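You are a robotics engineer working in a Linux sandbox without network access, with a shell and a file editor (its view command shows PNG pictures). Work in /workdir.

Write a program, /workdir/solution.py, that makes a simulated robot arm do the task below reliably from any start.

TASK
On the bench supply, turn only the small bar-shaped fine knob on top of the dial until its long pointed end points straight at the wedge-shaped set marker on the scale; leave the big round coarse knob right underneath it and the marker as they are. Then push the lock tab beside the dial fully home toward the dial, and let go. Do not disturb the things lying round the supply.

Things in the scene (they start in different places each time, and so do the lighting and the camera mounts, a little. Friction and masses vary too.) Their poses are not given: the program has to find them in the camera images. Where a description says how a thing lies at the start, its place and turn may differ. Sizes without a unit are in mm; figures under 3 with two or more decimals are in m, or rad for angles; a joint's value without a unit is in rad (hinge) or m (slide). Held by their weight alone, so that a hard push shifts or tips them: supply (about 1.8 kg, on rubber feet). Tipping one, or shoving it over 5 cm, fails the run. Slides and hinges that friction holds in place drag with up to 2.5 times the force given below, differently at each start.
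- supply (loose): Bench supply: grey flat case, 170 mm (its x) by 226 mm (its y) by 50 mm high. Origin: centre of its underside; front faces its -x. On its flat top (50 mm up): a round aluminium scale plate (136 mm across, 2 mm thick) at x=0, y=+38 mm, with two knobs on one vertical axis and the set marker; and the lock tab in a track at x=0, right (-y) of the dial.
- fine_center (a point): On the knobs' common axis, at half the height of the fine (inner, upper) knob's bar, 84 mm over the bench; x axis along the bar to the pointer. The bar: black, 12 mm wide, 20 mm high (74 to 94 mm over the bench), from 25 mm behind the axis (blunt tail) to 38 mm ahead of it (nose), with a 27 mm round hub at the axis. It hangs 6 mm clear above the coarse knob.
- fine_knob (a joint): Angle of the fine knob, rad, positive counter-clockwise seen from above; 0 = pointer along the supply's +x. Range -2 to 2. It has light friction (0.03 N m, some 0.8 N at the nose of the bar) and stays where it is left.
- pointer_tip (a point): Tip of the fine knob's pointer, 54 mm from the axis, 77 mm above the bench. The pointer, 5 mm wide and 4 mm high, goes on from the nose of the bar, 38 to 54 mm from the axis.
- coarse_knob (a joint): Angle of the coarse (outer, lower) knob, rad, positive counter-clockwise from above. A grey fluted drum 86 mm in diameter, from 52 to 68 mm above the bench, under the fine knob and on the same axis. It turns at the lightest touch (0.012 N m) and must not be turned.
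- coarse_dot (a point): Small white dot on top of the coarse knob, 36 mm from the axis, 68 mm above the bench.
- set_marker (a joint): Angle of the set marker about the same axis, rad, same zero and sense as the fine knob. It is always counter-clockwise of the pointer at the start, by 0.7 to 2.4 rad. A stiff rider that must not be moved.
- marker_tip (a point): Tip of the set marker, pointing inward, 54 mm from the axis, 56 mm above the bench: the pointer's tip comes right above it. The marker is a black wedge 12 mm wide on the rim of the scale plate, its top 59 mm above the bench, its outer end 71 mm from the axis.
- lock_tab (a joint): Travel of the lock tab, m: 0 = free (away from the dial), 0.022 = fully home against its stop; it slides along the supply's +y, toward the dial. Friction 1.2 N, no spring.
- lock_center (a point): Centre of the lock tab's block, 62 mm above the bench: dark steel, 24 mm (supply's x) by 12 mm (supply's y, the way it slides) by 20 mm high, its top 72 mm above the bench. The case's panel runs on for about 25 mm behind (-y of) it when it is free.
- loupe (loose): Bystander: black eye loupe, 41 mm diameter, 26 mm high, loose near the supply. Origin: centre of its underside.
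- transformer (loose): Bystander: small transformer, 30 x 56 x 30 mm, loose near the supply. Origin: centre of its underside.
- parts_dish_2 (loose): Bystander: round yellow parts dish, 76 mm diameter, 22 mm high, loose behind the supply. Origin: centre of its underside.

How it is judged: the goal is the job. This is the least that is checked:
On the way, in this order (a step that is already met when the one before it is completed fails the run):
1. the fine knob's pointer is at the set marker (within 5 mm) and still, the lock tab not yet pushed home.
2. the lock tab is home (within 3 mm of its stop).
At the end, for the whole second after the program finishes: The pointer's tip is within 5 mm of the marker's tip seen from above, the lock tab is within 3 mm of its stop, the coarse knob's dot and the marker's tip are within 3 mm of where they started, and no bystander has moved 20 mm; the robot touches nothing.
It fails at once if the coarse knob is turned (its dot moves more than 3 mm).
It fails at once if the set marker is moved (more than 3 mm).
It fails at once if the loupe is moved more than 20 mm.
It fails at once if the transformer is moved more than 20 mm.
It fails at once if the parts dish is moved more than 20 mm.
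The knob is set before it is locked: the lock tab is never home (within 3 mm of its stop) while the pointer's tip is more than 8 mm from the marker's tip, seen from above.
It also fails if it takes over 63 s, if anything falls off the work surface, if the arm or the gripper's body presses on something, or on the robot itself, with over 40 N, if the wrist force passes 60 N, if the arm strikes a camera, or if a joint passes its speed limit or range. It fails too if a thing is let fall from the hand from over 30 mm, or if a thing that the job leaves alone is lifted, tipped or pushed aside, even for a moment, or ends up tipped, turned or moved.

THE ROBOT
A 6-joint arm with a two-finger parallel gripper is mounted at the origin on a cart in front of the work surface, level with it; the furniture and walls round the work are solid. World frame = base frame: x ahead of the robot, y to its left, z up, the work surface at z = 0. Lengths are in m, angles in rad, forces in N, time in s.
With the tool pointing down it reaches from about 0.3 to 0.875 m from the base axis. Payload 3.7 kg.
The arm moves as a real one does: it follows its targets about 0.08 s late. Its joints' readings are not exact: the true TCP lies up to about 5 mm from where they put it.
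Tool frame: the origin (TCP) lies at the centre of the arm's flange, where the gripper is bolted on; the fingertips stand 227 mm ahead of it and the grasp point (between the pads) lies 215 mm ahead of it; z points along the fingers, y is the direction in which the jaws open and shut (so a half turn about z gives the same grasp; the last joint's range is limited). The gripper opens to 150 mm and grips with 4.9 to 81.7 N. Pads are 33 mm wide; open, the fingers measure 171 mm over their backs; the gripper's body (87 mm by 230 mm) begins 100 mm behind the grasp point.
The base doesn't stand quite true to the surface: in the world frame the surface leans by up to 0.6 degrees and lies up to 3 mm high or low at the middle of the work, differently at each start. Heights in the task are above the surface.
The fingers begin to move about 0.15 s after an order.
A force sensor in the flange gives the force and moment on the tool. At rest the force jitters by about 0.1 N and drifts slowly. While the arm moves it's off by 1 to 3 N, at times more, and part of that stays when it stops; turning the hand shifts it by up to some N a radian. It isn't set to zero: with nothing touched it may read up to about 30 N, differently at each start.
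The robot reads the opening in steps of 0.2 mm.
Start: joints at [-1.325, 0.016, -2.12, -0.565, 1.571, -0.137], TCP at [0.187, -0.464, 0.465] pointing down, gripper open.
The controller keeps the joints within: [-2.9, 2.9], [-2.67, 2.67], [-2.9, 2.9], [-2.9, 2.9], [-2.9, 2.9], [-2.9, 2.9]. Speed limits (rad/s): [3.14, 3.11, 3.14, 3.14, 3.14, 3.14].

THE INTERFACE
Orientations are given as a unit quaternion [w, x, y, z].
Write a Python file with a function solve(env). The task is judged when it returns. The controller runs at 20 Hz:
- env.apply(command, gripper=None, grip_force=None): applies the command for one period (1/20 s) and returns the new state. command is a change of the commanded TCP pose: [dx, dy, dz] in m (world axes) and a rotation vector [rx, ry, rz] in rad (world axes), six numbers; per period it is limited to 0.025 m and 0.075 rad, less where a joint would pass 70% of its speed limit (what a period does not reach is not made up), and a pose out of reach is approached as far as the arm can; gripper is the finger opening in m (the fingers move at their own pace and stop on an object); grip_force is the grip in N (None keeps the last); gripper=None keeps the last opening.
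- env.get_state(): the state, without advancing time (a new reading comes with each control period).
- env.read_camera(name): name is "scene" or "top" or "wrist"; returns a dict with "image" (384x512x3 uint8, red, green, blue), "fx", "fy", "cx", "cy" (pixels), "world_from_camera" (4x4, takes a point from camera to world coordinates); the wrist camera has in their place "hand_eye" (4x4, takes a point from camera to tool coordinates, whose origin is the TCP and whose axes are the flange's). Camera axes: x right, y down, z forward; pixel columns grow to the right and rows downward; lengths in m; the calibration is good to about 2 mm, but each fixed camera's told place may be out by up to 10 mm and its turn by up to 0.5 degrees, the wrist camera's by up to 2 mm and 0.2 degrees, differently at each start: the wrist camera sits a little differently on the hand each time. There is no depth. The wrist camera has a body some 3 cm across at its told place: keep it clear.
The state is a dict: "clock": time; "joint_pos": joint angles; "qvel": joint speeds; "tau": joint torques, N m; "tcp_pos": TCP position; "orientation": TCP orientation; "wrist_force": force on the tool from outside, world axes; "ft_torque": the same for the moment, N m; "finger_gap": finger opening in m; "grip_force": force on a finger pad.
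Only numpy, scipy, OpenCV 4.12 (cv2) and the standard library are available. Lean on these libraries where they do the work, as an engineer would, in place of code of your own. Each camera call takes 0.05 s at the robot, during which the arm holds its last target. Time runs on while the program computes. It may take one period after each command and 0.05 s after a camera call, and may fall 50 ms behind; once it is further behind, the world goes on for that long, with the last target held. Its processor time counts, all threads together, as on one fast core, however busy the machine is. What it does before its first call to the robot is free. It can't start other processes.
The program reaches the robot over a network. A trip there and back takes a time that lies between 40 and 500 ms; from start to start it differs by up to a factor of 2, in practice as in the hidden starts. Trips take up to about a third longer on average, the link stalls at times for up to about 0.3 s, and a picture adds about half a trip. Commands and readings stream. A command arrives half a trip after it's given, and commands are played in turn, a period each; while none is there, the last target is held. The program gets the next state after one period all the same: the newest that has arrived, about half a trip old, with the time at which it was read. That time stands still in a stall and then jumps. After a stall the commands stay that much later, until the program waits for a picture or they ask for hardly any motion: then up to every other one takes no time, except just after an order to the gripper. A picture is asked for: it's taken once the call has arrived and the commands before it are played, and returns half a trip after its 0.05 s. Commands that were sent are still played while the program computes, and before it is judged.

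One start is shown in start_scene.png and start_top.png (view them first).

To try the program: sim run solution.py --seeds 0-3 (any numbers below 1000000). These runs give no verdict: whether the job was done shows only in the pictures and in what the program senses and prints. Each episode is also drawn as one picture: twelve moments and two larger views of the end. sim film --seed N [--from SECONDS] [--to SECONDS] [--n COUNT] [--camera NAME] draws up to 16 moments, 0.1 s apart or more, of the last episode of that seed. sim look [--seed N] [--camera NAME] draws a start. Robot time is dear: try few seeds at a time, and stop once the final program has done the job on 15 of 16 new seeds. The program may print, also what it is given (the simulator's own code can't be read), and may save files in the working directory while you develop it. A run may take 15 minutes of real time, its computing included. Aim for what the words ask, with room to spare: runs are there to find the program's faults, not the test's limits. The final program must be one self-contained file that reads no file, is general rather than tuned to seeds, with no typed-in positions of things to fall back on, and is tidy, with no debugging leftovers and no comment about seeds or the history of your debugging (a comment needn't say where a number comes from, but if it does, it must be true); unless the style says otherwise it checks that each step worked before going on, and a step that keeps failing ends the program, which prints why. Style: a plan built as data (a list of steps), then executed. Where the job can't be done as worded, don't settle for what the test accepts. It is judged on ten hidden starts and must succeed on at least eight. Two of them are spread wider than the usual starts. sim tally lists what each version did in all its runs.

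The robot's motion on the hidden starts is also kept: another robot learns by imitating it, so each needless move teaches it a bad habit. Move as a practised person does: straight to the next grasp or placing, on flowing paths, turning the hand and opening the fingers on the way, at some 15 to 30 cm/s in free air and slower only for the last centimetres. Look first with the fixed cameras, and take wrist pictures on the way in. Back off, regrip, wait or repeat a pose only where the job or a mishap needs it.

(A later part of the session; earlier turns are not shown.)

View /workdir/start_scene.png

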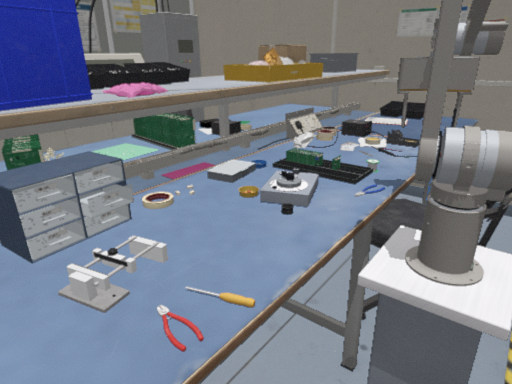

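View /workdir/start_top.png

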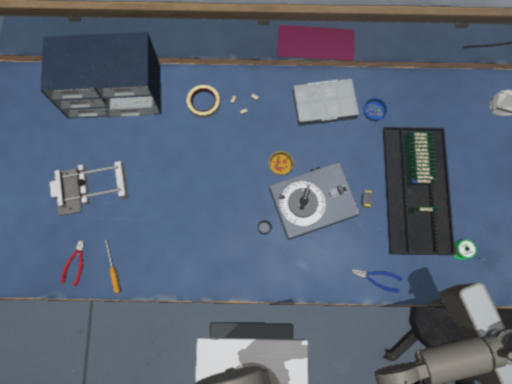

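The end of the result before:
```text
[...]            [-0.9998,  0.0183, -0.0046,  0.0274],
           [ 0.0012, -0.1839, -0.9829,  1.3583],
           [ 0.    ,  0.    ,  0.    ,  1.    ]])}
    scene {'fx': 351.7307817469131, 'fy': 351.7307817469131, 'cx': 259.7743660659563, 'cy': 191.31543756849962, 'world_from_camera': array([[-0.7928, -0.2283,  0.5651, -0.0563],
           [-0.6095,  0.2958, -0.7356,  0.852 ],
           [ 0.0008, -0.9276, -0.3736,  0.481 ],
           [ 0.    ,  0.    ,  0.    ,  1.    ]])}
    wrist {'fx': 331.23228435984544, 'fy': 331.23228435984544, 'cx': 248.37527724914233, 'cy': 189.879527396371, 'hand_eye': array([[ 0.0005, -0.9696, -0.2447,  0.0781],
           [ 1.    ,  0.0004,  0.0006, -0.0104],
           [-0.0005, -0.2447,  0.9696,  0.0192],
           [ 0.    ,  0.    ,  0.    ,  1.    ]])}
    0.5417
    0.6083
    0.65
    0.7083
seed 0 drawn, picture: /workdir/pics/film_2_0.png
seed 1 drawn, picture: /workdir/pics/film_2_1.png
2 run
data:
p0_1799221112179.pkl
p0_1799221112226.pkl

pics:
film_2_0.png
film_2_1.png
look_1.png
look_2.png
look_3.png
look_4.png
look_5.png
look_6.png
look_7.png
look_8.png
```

```bash
cd /workdir; cat > v0.py <<'E'
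import pickle,glob,cv2,numpy as np
out=[]
for f in sorted(glob.glob('data/p0*')):
    d=pickle.load(open(f,'rb'));c=d['top']
    K=np.array([[c['fx'],0,c['cx']],[0,c['fy'],c['cy']],[0,0,1]]);T=np.linalg.inv(c['world_from_camera'])
    P=K@T[:3]; r=0.0006
    A=np.array([[0,-r,0.8],[-r,0,0.24],[0,0,0.052],[0,0,1]])
    out.append(cv2.warpPerspective(c['image'][...,::-1],P@A,(800,800),flags=cv2.INTER_CUBIC|cv2.WARP_INVERSE_MAP))
cv2.imwrite('m.png',np.hstack(out))
E
python3 v0.py
```

View /workdir/m.png

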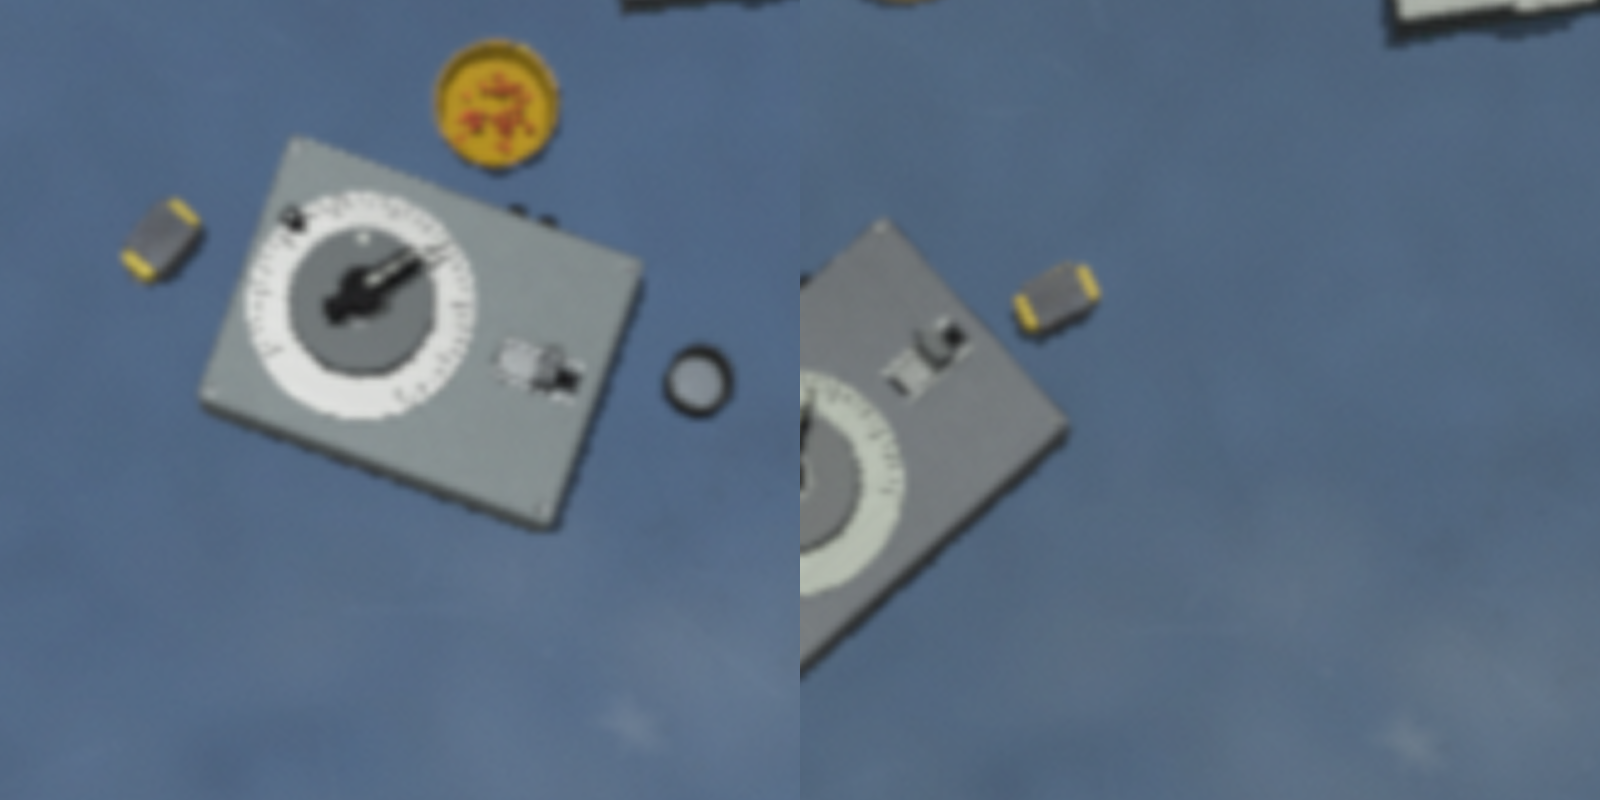

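```bash
cd /workdir; cat > lib0.py <<'E'
import numpy as np, cv2
from scipy.spatial.transform import Rotation as Rot
from scipy import ndimage
class View:
    def __init__(s,cam,T):
        s.rgb=cam['image'].astype(np.float32); s.grey=s.rgb.mean(2); s.T=T
        K=np.array([[cam['fx'],0,cam['cx']],[0,cam['fy'],cam['cy']],[0,0,1]]); s.P=K@np.linalg.inv(T)[:3]
    def project(s,p):
        h=p@s.P[:,:3].T+s.P[:,3]; return h[...,:2]/h[...,2:]
    def sample(s,p,img=None):
        uv=s.project(p); return ndimage.map_coordinates(s.grey if img is None else img,[uv[...,1],uv[...,0]],order=1,mode='nearest')
def turned(c,angs,x,y,z):
    a=np.asarray(angs)[...,None]; x=np.ravel(x);y=np.ravel(y)
    X=c[0]+np.cos(a)*x-np.sin(a)*y; Y=c[1]+np.sin(a)*x+np.cos(a)*y
    return np.stack([X,Y,np.full_like(X,z)],-1)
def coarse(v):
    r=0.002; x0,y0=0.25,-0.55
    A=np.array([[r,0,x0],[0,r,y0],[0,0,0.056],[0,0,1]])
    flat=cv2.warpPerspective(v.rgb.min(2),v.P@A,(350,550),flags=cv2.INTER_LINEAR|cv2.WARP_INVERSE_MAP)
    g=np.arange(-40,41)*r; R=np.hypot(*np.meshgrid(g,g))
    t=np.select([R<0.0135,R<0.043,R<0.068],[0.1,0.45,0.9],0.5).astype(np.float32)
    m=cv2.matchTemplate(flat,t,cv2.TM_CCOEFF_NORMED); _,sc,_,(i,j)=cv2.minMaxLoc(m)
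    c=np.array([x0+(i+40)*r,y0+(j+40)*r])
    angs=np.radians(np.arange(-180,180,1.))
    blue=(v.rgb[...,2]-v.rgb[...,0])/(v.rgb.sum(2)+30)
    X,Y=np.meshgrid(np.linspace(-.08,.08,17),np.linspace(-.146,.07,23))
    yaw=angs[v.sample(turned(c,angs,X,Y,.05),blue).mean(1).argmin()]
    X,Y=np.meshgrid(np.linspace(.016,.036,9),[-.004,0,.004])
    X2,Y2=np.meshgrid(np.linspace(-.023,-.016,3),[-.004,0,.004])
    ptr=angs[(v.sample(turned(c,angs,X,Y,.088)).sum(1)+v.sample(turned(c,angs,X2,Y2,.088)).sum(1)).argmin()]
    X,Y=np.meshgrid(np.linspace(.06,.068,4),[-.002,0,.002])
    a2=ptr+np.arange(.5,2.6,.01)
    mk=a2[v.sample(turned(c,a2,X,Y,.058)).mean(1).argmin()]
    return c,yaw,ptr,mk,sc
def pose(s):
    T=np.eye(4); q=s['orientation']; T[:3,:3]=Rot.from_quat(q,scalar_first=True).as_matrix(); T[:3,3]=s['tcp_pos']; return T
def down(h): return Rot.from_euler('z',h)*Rot.from_euler('x',np.pi)
E
cat > v1.py <<'E'
from lib0 import *
import pickle,glob
c=pickle.load(open(sorted(glob.glob('data/p0*'))[0],'rb'))['top']
out=[]
for i in range(1,7):
    c['image']=cv2.imread(f'pics/look_{i}.png')[...,::-1]
    v=View(c,c['world_from_camera']); r=coarse(v); print(r)
    cc,yaw,ptr,mk,_=r
    im=cv2.resize(c['image'][...,::-1],None,fx=4,fy=4,interpolation=cv2.INTER_CUBIC)
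    f=lambda p:tuple((v.project(p)*4+1.5).astype(int).ravel())
    for x,y in[(.085,.075),(-.085,.075),(.085,-.151),(-.085,-.151),(0,0)]: cv2.circle(im,f(turned(cc,yaw,x,y,.05)),3,(0,0,255),-1)
    cv2.circle(im,f(turned(cc,ptr,.054,0,.077)),3,(0,255,0),-1);cv2.circle(im,f(turned(cc,mk,.064,0,.058)),3,(255,0,255),-1)
    u,w=f(turned(cc,yaw,0,-.038,.05)); out.append(im[w-230:w+230,u-230:u+230])
cv2.imwrite('m.png',np.vstack([np.hstack(out[:3]),np.hstack(out[3:])]))
E
python3 v1.py
```

View /workdir/m.png

```text
(array([0.616, 0.024]), np.float64(0.6108652381980153), np.float64(-1.1868238913561442), np.float64(0.673176108643857), 0.8393775224685669)
(array([0.546, 0.26 ]), np.float64(1.5882496193148399), np.float64(-0.4014257279586958), np.float64(1.3185742720413054), 0.7686368823051453)
(array([0.652, 0.074]), np.float64(0.7504915783575618), np.float64(-1.361356816555577), np.float64(0.5886431834444243), 0.7598442435264587)
(array([ 0.476, -0.048]), np.float64(1.117010721276371), np.float64(-1.1868238913561442), np.float64(0.673176108643857), 0.8036993145942688)
(array([0.584, 0.062]), np.float64(1.0995574287564276), np.float64(-1.1344640137963142), np.float64(0.37553598620368667), 0.7588571310043335)
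(array([0.47 , 0.118]), np.float64(0.7330382858376184), np.float64(-1.4660765716752369), np.float64(0.41392342832476436), 0.7987005114555359)
```

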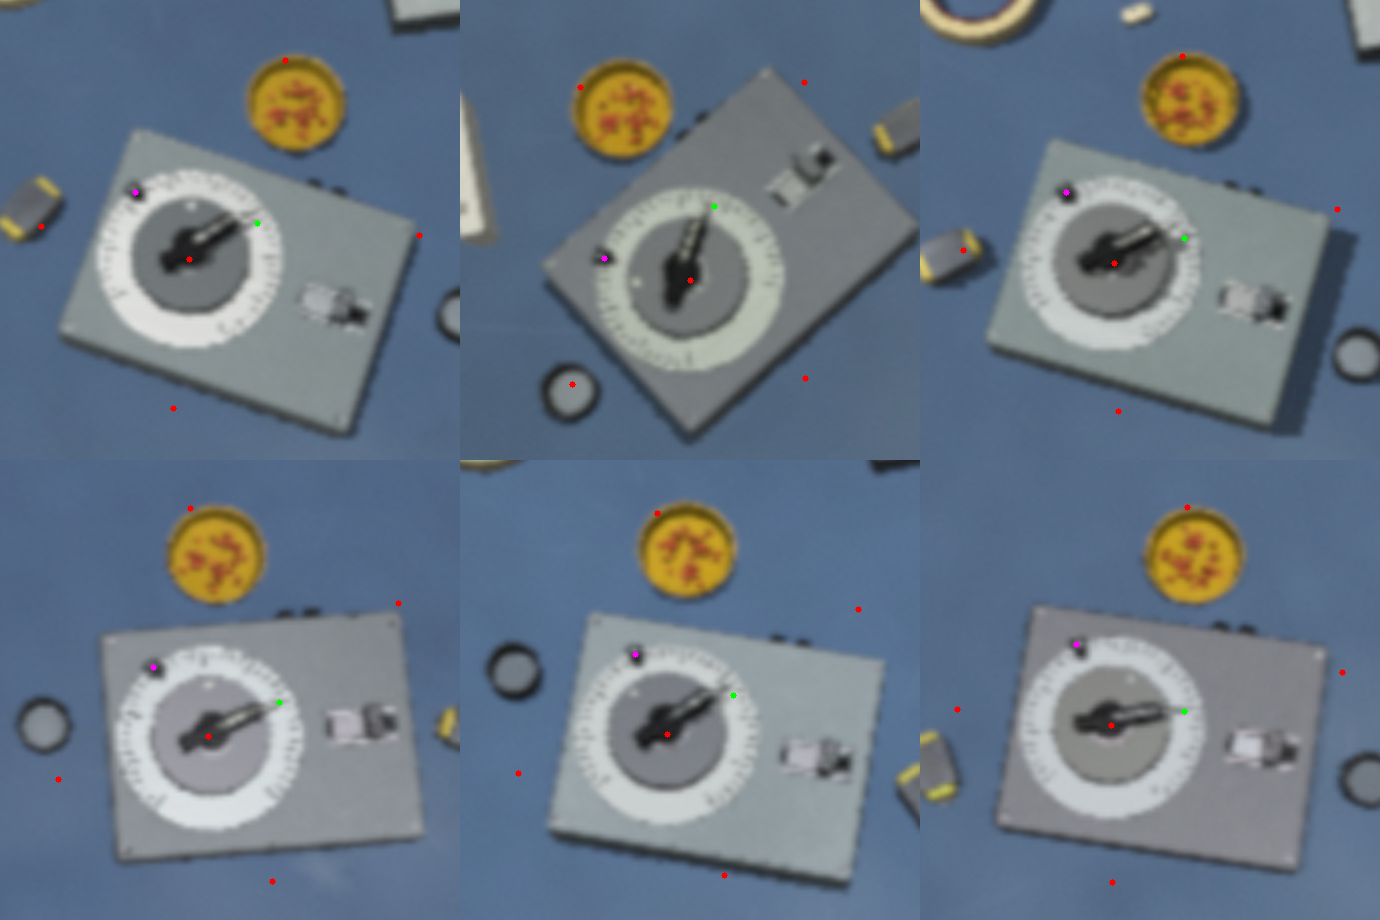

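```bash
cd /workdir; sed -i 's|blue=(v.rgb\[...,2\]-v.rgb\[...,0\])/(v.rgb.sum(2)+30)|blue=np.minimum(np.abs(v.rgb[...,2]-v.rgb[...,0])/(v.rgb.sum(2)+30),.12)|' lib0.py; python3 v1.py
cat lib0.py > probe1.py; cat >> probe1.py <<'E'
import pickle,time
def solve(env):
    np.set_printoptions(precision=4,suppress=True)
    s=env.get_state(); top=env.read_camera('top')
    c,yaw,ptr,mk,sc=coarse(View(top,top['world_from_camera'])); print(c,yaw,ptr,mk,sc)
    st={'p':s['tcp_pos'].copy(),'R':Rot.from_quat(s['orientation'],scalar_first=True)}
    log=[];pics=[]
    def go(p,h,g=None,T=None):
        p0,R0=st['p'],st['R']; rv=(down(h)*R0.inv()).as_rotvec()
        T=max(np.linalg.norm(p-p0)/.2,np.linalg.norm(rv)/.7,.6); n=int(T*20)
        for i in range(1,n+1):
            u=i/n;w=u**3*(10-15*u+6*u*u); pp=p0+w*(p-p0);RR=Rot.from_rotvec(rv*w)*R0
            s=env.apply(np.r_[pp-st['p'],(RR*st['R'].inv()).as_rotvec()],g); st['p'],st['R']=pp,RR; log.append((s,pp,RR.as_quat()))
        for i in range(6): log.append((env.apply(np.zeros(6)),pp,RR.as_quat()))
    def pic():
        w=env.read_camera('wrist'); s=env.get_state(); pics.append((w,s)); print(s['clock'],s['tcp_pos']-st['p'],s['joint_pos'],s['wrist_force'],s['finger_gap'])
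    go(np.r_[c,.227+.17],ptr,.06); pic()
    go(np.r_[c,.227+.125],ptr); pic()
    go(np.r_[c,.227+.125],mk,.027); pic()
    tab=turned(c,yaw,0,-.14,.227+.125)[0]
    go(tab,yaw,.02); pic()
    go(tab-[0,0,.035],yaw,.0); pic()
    go(tab-[0,0,.035],yaw+np.pi/2); pic()
    pickle.dump(dict(top=top,pics=pics,log=log,c=(c,yaw,ptr,mk)),open('/workdir/data/p1_%d.pkl'%(time.time()*1000),'wb'))
E

```

```text
(array([0.616, 0.024]), np.float64(-0.3490658503988659), np.float64(-1.1868238913561442), np.float64(0.673176108643857), 0.8393775224685669)
(array([0.546, 0.26 ]), np.float64(0.7504915783575618), np.float64(-0.4014257279586958), np.float64(1.3185742720413054), 0.7686368823051453)
(array([0.652, 0.074]), np.float64(-0.3141592653589793), np.float64(-1.361356816555577), np.float64(0.5886431834444243), 0.7598442435264587)
(array([ 0.476, -0.048]), np.float64(0.06981317007977318), np.float64(-1.1868238913561442), np.float64(0.673176108643857), 0.8036993145942688)
(array([0.584, 0.062]), np.float64(-0.19198621771937624), np.float64(-1.1344640137963142), np.float64(0.37553598620368667), 0.7588571310043335)
(array([0.47 , 0.118]), np.float64(-0.15707963267948966), np.float64(-1.4660765716752369), np.float64(0.41392342832476436), 0.7987005114555359)
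```

```bash
cd /workdir; sim run probe1.py --seeds 1-2; cat > v2.py <<'E'
import pickle,glob,cv2,numpy as np
for k,f in enumerate(sorted(glob.glob('data/p1*'))):
    d=pickle.load(open(f,'rb')); ims=[w['image'][...,::-1] for w,s in d['pics']]
    cv2.imwrite(f'm{k}.png',np.vstack([np.hstack(ims[:3]),np.hstack(ims[3:])]))
E
python3 v2.py
```

View /workdir/m0.png

View /workdir/m1.png

```text
seed 1: ran (15.07 s)
  peaks (forces smoothed over 0.04 s; joint_speed as a share of its limit): {'wrist_N': 1.33, 'joint_speed': 0.42}
  printed:
    [0.51  0.246] 0.7155849933176751 -0.3839724354387525 1.3160275645612485 0.7821747660636902
    4.5417 [-0.     -0.0001  0.0003] [ 0.3286  0.279  -2.0603 -0.7691  1.5702  0.7127] [ 1.2853 -2.0694 -2.5065] 0.060003
    5.6583 [-0.      0.      0.0002] [ 0.3288  0.3724 -2.1173 -0.9192  1.5702  0.7127] [ 1.2438 -1.9997 -1.3482] 0.060003
    8.5417 [-0.      0.0001  0.0003] [ 0.3288  0.3723 -2.1173 -0.9198  1.5713 -0.9874] [-1.1337  1.4527 -1.3215] 0.027080999999999997
    9.8917 [-0.0001  0.0001  0.0007] [ 0.1186  0.4607 -1.9561 -0.8475  1.5713 -0.5972] [ 0.3663  1.3559 -1.2715] 0.020000999999999998
    11.025 [-0.0001  0.0001 -0.0001] [ 0.1187  0.5333 -1.9871 -0.9496  1.5712 -0.5971] [ 1.1864  1.088  -1.9807] 0.000531
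    13.7167 [-0.      0.0001  0.0003] [ 0.1187  0.5327 -1.9864 -0.9481  1.5714 -2.1679] [-3.9165  0.1    -1.5908] 0.000531
seed 2: ran (15.62 s)
  peaks (forces smoothed over 0.04 s; joint_speed as a share of its limit): {'wrist_N': 1.48, 'joint_speed': 0.42}
  printed:
    [0.638 0.062] -0.3141592653589793 -1.3439035240356338 0.5660964759643674 0.7482683062553406
    4.2 [-0.     -0.0003  0.0007] [-0.0101  0.4239 -1.8286 -0.682   1.5692  1.334 ] [-0.7495 -2.0635 -5.3078] 0.060003
    5.3833 [ 0.0001 -0.0002  0.001 ] [-0.0099  0.5003 -1.88   -0.8103  1.5692  1.334 ] [-0.4487 -1.8842 -6.2355] 0.060003
    8.6167 [ 0.     -0.      0.0006] [-0.0099  0.5011 -1.8809 -0.8128  1.5714 -0.5762] [-0.9005 -0.2198 -5.95  ] 0.027080999999999997
    10.4 [ 0.0001 -0.0001  0.0005] [-0.2334  0.4285 -2.016  -0.875   1.5706  0.0807] [ 0.0525 -0.5618 -6.7337] 0.020000999999999998
    11.525 [-0.0001 -0.0001  0.0003] [-0.2334  0.5038 -2.0482 -0.9821  1.5705  0.0807] [-0.355  -0.7999 -5.8752] 0.000531
    14.2667 [ 0.     -0.0002  0.0006] [-0.2336  0.503  -2.0474 -0.98    1.5723 -1.4902] [-0.9971  0.0511 -6.5945] 0.000531
seed 1 drawn, picture: /workdir/pics/film_4_1.png
seed 2 drawn, picture: /workdir/pics/film_4_2.png
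2 run
```

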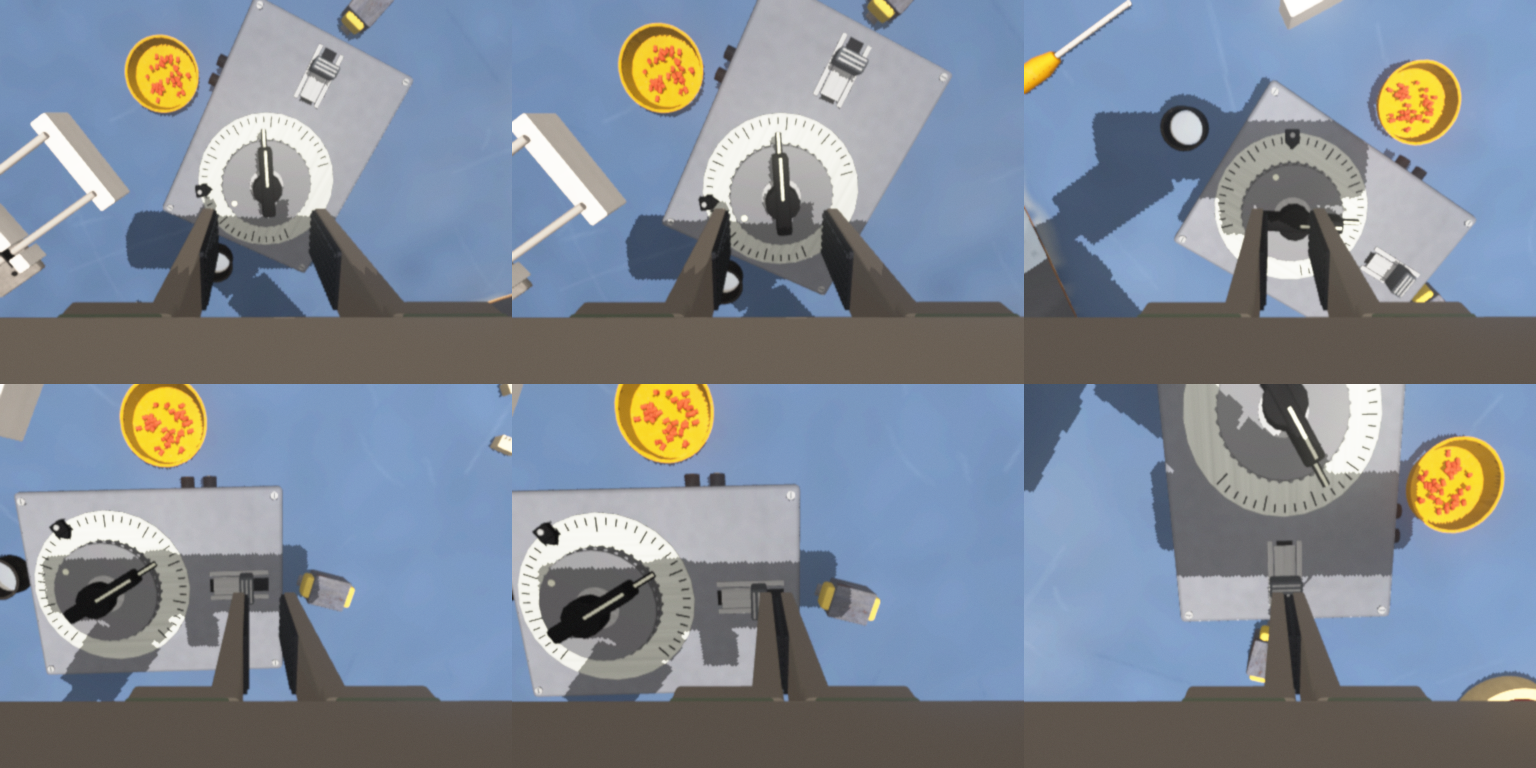

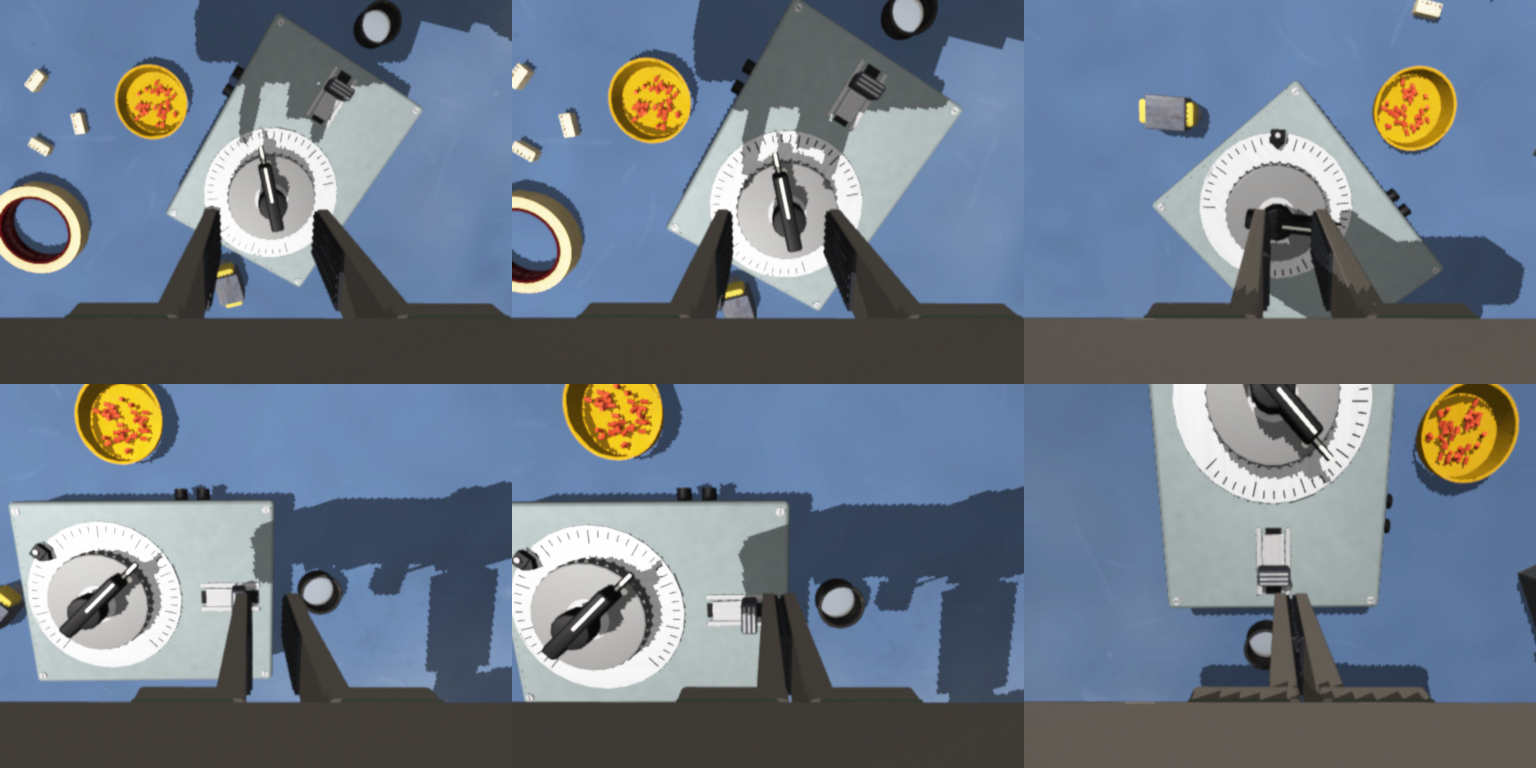

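```bash
cd /workdir; cat > v2.py <<'E'
import pickle,glob,cv2,numpy as np
D=[pickle.load(open(f,'rb')) for f in sorted(glob.glob('data/p1*'))]
def crop(k,i,u,v,h=64): return cv2.resize(D[k]['pics'][i][0]['image'][v-h:v+h,u-h:u+h,::-1],(512,512),interpolation=cv2.INTER_CUBIC)
cv2.imwrite('m.png',np.vstack([np.hstack([crop(0,1,270,185),crop(1,1,270,200),crop(1,4,85,225)]),np.hstack([crop(0,1,330,70,48),crop(1,4,235,228,56),crop(1,5,255,190,56)]),np.hstack([crop(0,2,268,140,24),crop(1,2,254,140,24),crop(0,3,100,200)])]))
E
python3 v2.py
```

View /workdir/m.png

View /workdir/pics/film_4_2.png

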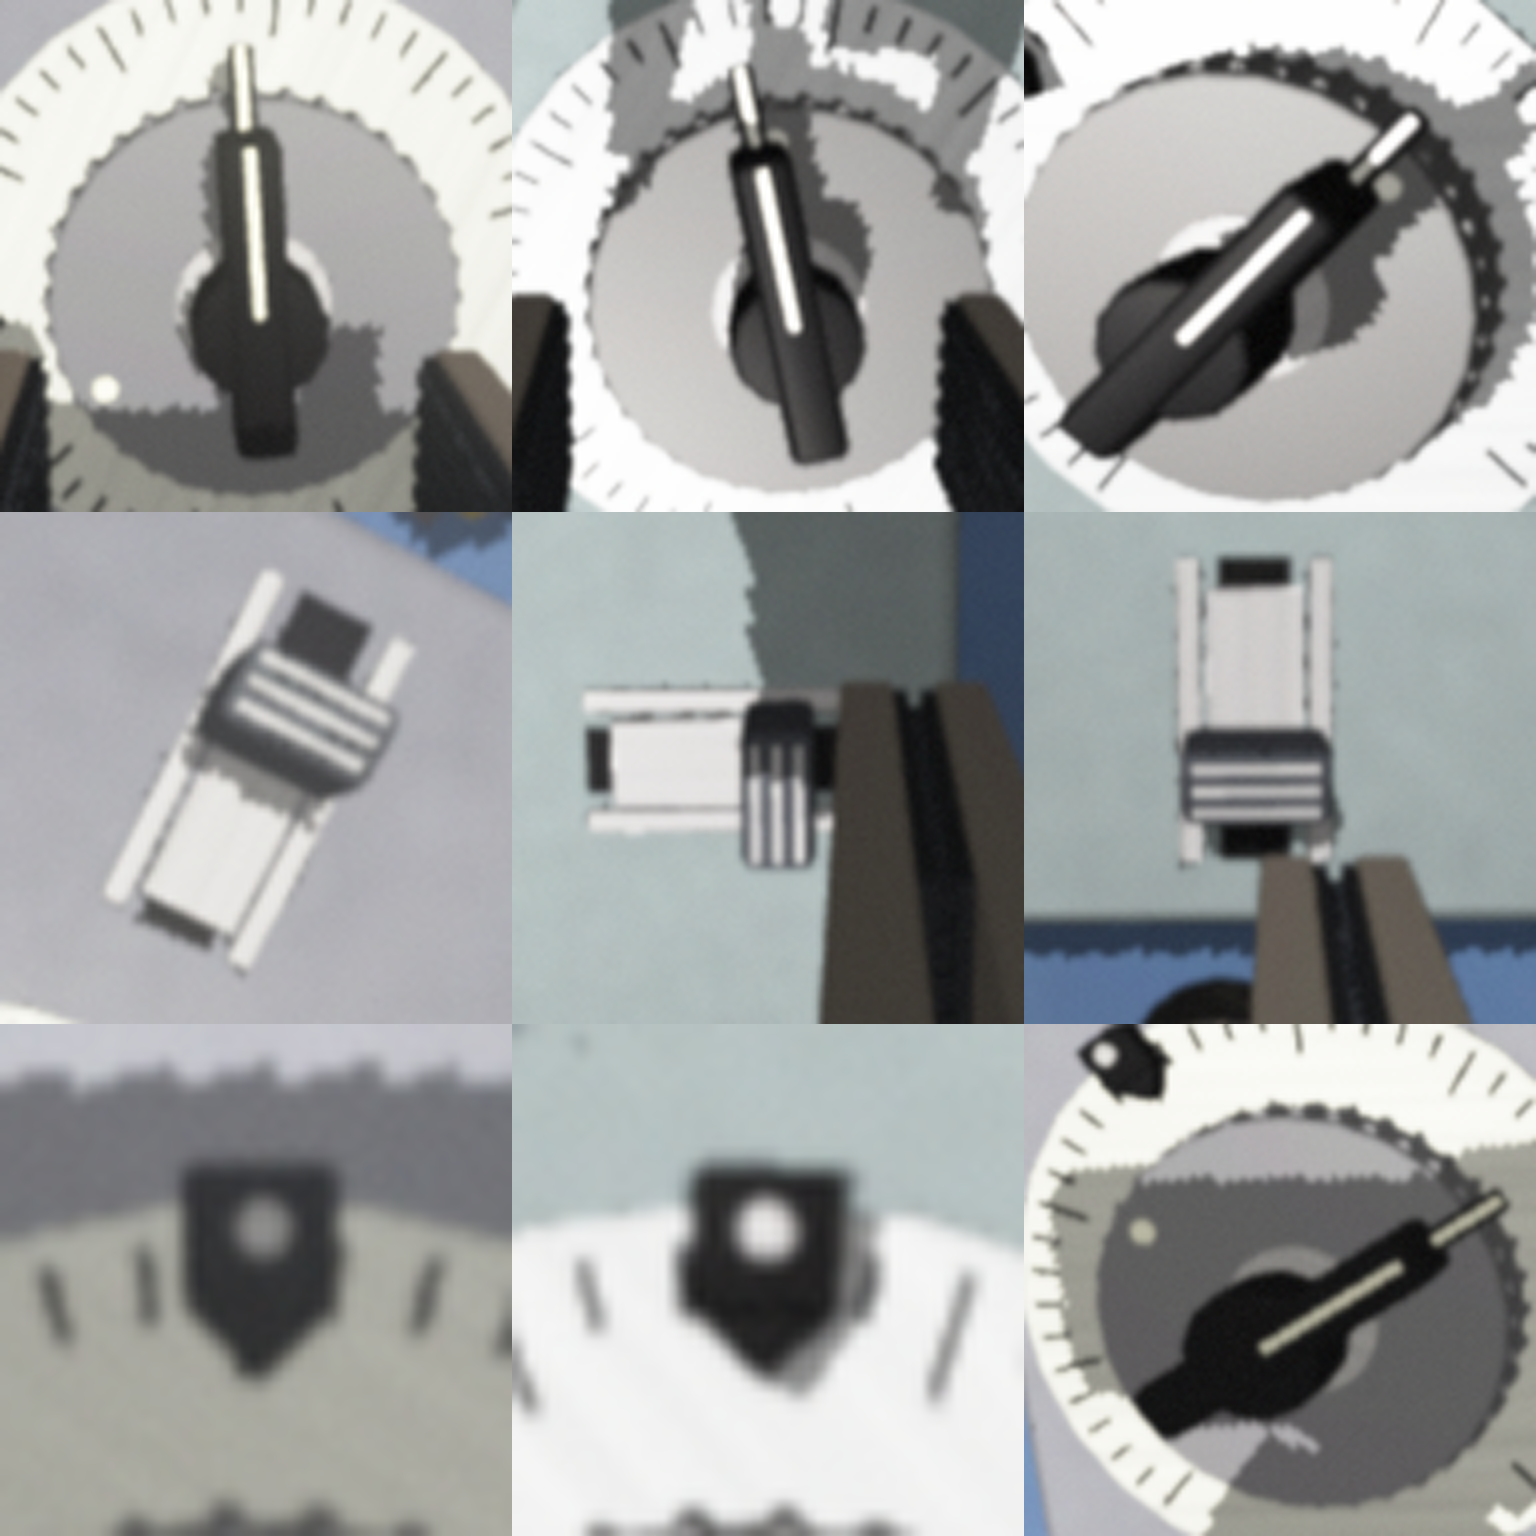

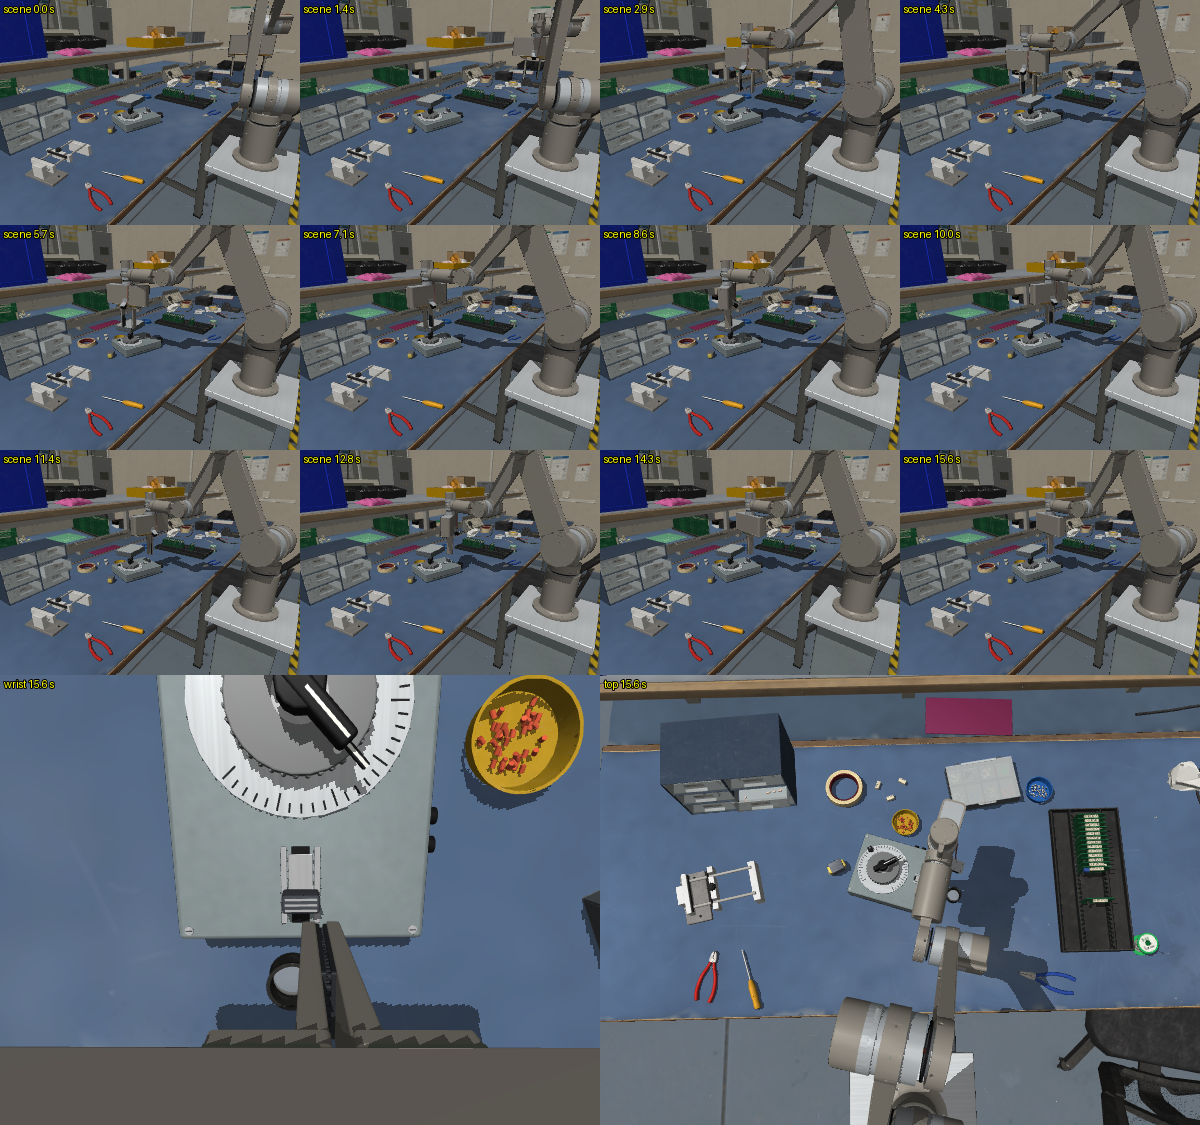

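```bash
cd /workdir; cat > lib1.py <<'E'
from lib0 import *
from scipy.optimize import least_squares
def tf(T,p): return p@T[:3,:3].T+T[:3,3]
def frame(q):
    T=np.eye(4);T[:3,3]=q[:3];T[:3,:3]=(Rot.from_rotvec([q[4],q[5],0])*Rot.from_euler('z',q[3])).as_matrix();return T
def outline():
    a=np.linspace(0,2*np.pi,120,endpoint=False); u=np.c_[np.cos(a),np.sin(a),0*a]
    P=[u*.068+[0,0,.052]];N=[u];G=[0*a]
    for k,(p0,p1,n) in enumerate([((.085,-.14),(.085,.065),(1,0)),((-.085,-.14),(-.085,.065),(-1,0)),((-.075,.075),(.075,.075),(0,1)),((-.075,-.151),(.075,-.151),(0,-1))]):
        P.append(np.linspace((*p0,.05),(*p1,.05),30));N.append(np.tile((*n,0),(30,1)));G.append(np.full(30,k+1))
    return np.vstack(P),np.vstack(N),np.concatenate(G)
def fit(v,q,verbose=False):
    P,N,G=outline(); L=np.log(v.grey+10); B=(v.rgb[...,0]-v.rgb[...,2])/(v.rgb.sum(2)+30)*4
    L=cv2.GaussianBlur(L,(0,0),.7);B=cv2.GaussianBlur(B,(0,0),.7)
    def prof(pts,f):
        return np.where((G==0)[:,None],v.sample(pts,L),v.sample(pts,B))
    q=np.array(q,float);T=frame(q)
    d=np.arange(-.026,.0261,.002); sh=np.stack(np.meshgrid(d,d,[0]),-1).reshape(-1,3)
    a=tf(T,P-.0025*N)[:,None]+sh;b=tf(T,P+.0025*N)[:,None]+sh
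    q[:3]+=sh[np.clip(prof(a,0)-prof(b,0),-.2,.2).sum(0).argmax()]
    for reach in(.006,.003,.002):
        T=frame(q);s=np.arange(-reach,reach+1e-6,.0002)
        pts=tf(T,P[:,None]+N[:,None]*s[:,None]); n=(N@T[:3,:3].T)[:,None]
        g=prof(pts-.0007*n,0)-prof(pts+.0007*n,0); k=g.argmax(1); i=np.arange(len(P))
        uv=v.project(pts[i,k]); ok=(g.max(1)>.04)&(k>0)&(k<len(s)-1)&(uv[:,0]>3)&(uv[:,0]<508)&(uv[:,1]>3)&(uv[:,1]<310)
        t=v.project(pts[i,k]+1e-3*np.cross([0,0,1],n[:,0]))-uv; nn=np.c_[t[:,1],-t[:,0]];nn/=np.linalg.norm(nn,axis=1)[:,None]
        f=lambda q:np.r_[((v.project(tf(frame(q),P))-uv)*nn).sum(1)[ok],q[4:]/.004]
        r=least_squares(f,q,loss='cauchy',f_scale=.5,x_scale=[.001]*3+[.01]*3);q=r.x
    res=((v.project(tf(frame(q),P))-uv)*nn).sum(1)
    if verbose: print('   ',[(int((ok&(G==g)&(abs(res)<1)).sum()),round(float(np.median(res[ok&(G==g)])),2)) if (ok&(G==g)).any() else None for g in range(5)])
    return q,uv[ok],res[ok]
E
cat > v3.py <<'E'
from lib1 import *
import pickle,glob
np.set_printoptions(precision=4,suppress=True)
D=[pickle.load(open(f,'rb')) for f in sorted(glob.glob('data/p1*'))]
rows=[];Q=[]
for d in D:
    c,yaw,ptr,mk=d['c'];ims=[]
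    for w,s in d['pics']:
        v=View(w,pose(s)@w['hand_eye']);q,uv,res=fit(v,[*c,0,yaw,0,0],True);print(q);Q.append(q)
        im=w['image'][...,::-1].copy()
        for p,r in zip(uv,res): cv2.circle(im,tuple(np.round(p).astype(int)),1,(0,255,0) if abs(r)<1 else (0,0,255),-1)
        ims.append(im)
    rows+=[np.hstack(ims[:3]),np.hstack(ims[3:])]
cv2.imwrite('m.png',np.vstack(rows));np.save('Q.npy',Q)
E
python3 v3.py
```

View /workdir/m.png

```text
    [(104, 0.21), (27, -0.01), (22, -0.21), (23, -0.54), (28, -0.01)]
[ 0.5106  0.2381 -0.0031  0.7414  0.0121  0.0233]
    [(80, 0.45), (25, 0.01), (21, -0.22), (24, -0.42), (22, 0.02)]
[ 0.5113  0.2378 -0.0036  0.7414  0.0091  0.0156]
    [(96, 0.16), (27, -0.23), (6, -1.11), (30, -0.02), (0, 1.27)]
[ 0.5132  0.2338 -0.0013  0.7392 -0.0011 -0.0006]
    [(107, 0.28), (27, 0.01), (26, -0.28), (11, -0.96), (18, 0.01)]
[ 0.5114  0.236  -0.0009  0.7418  0.016   0.0011]
    [(111, -0.03), (25, -0.02), (0, -1.51), (0, -2.27), (18, -0.01)]
[ 0.5108  0.2354 -0.0004  0.7407  0.0009  0.017 ]
    [(68, 0.06), (19, -0.23), (21, -0.29), None, (23, 0.01)]
[ 0.5142  0.2347 -0.0025  0.7395  0.0033  0.025 ]
    [(92, 0.18), (27, 0.18), (23, -0.21), (21, -0.45), (30, -0.01)]
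[ 0.6242  0.0689 -0.0036 -0.3053  0.0067 -0.0014]
    [(83, 0.23), (27, 0.06), (23, -0.04), (19, -0.43), (29, -0.02)]
[ 0.6243  0.0687 -0.0038 -0.3066  0.0091 -0.0033]
    [(98, 0.03), (28, 0.01), (5, -1.04), (30, -0.0), (0, -1.87)]
[ 0.6249  0.0625 -0.0026 -0.3083 -0.0005 -0.0005]
    [(85, 0.15), (27, 0.25), (26, -0.33), (15, -0.94), (30, -0.02)]
[ 0.624   0.0655 -0.0018 -0.3029 -0.0021 -0.0079]
    [(100, -0.01), (17, 0.56), None, (0, -1.12), (14, 0.03)]
[ 0.6234  0.0656 -0.0009 -0.3009  0.0005  0.0076]
    [(55, 0.22), (20, -0.27), (22, -0.2), None, (24, 0.19)]
[ 0.6274  0.0629 -0.0048 -0.3078  0.0012  0.0004]
```

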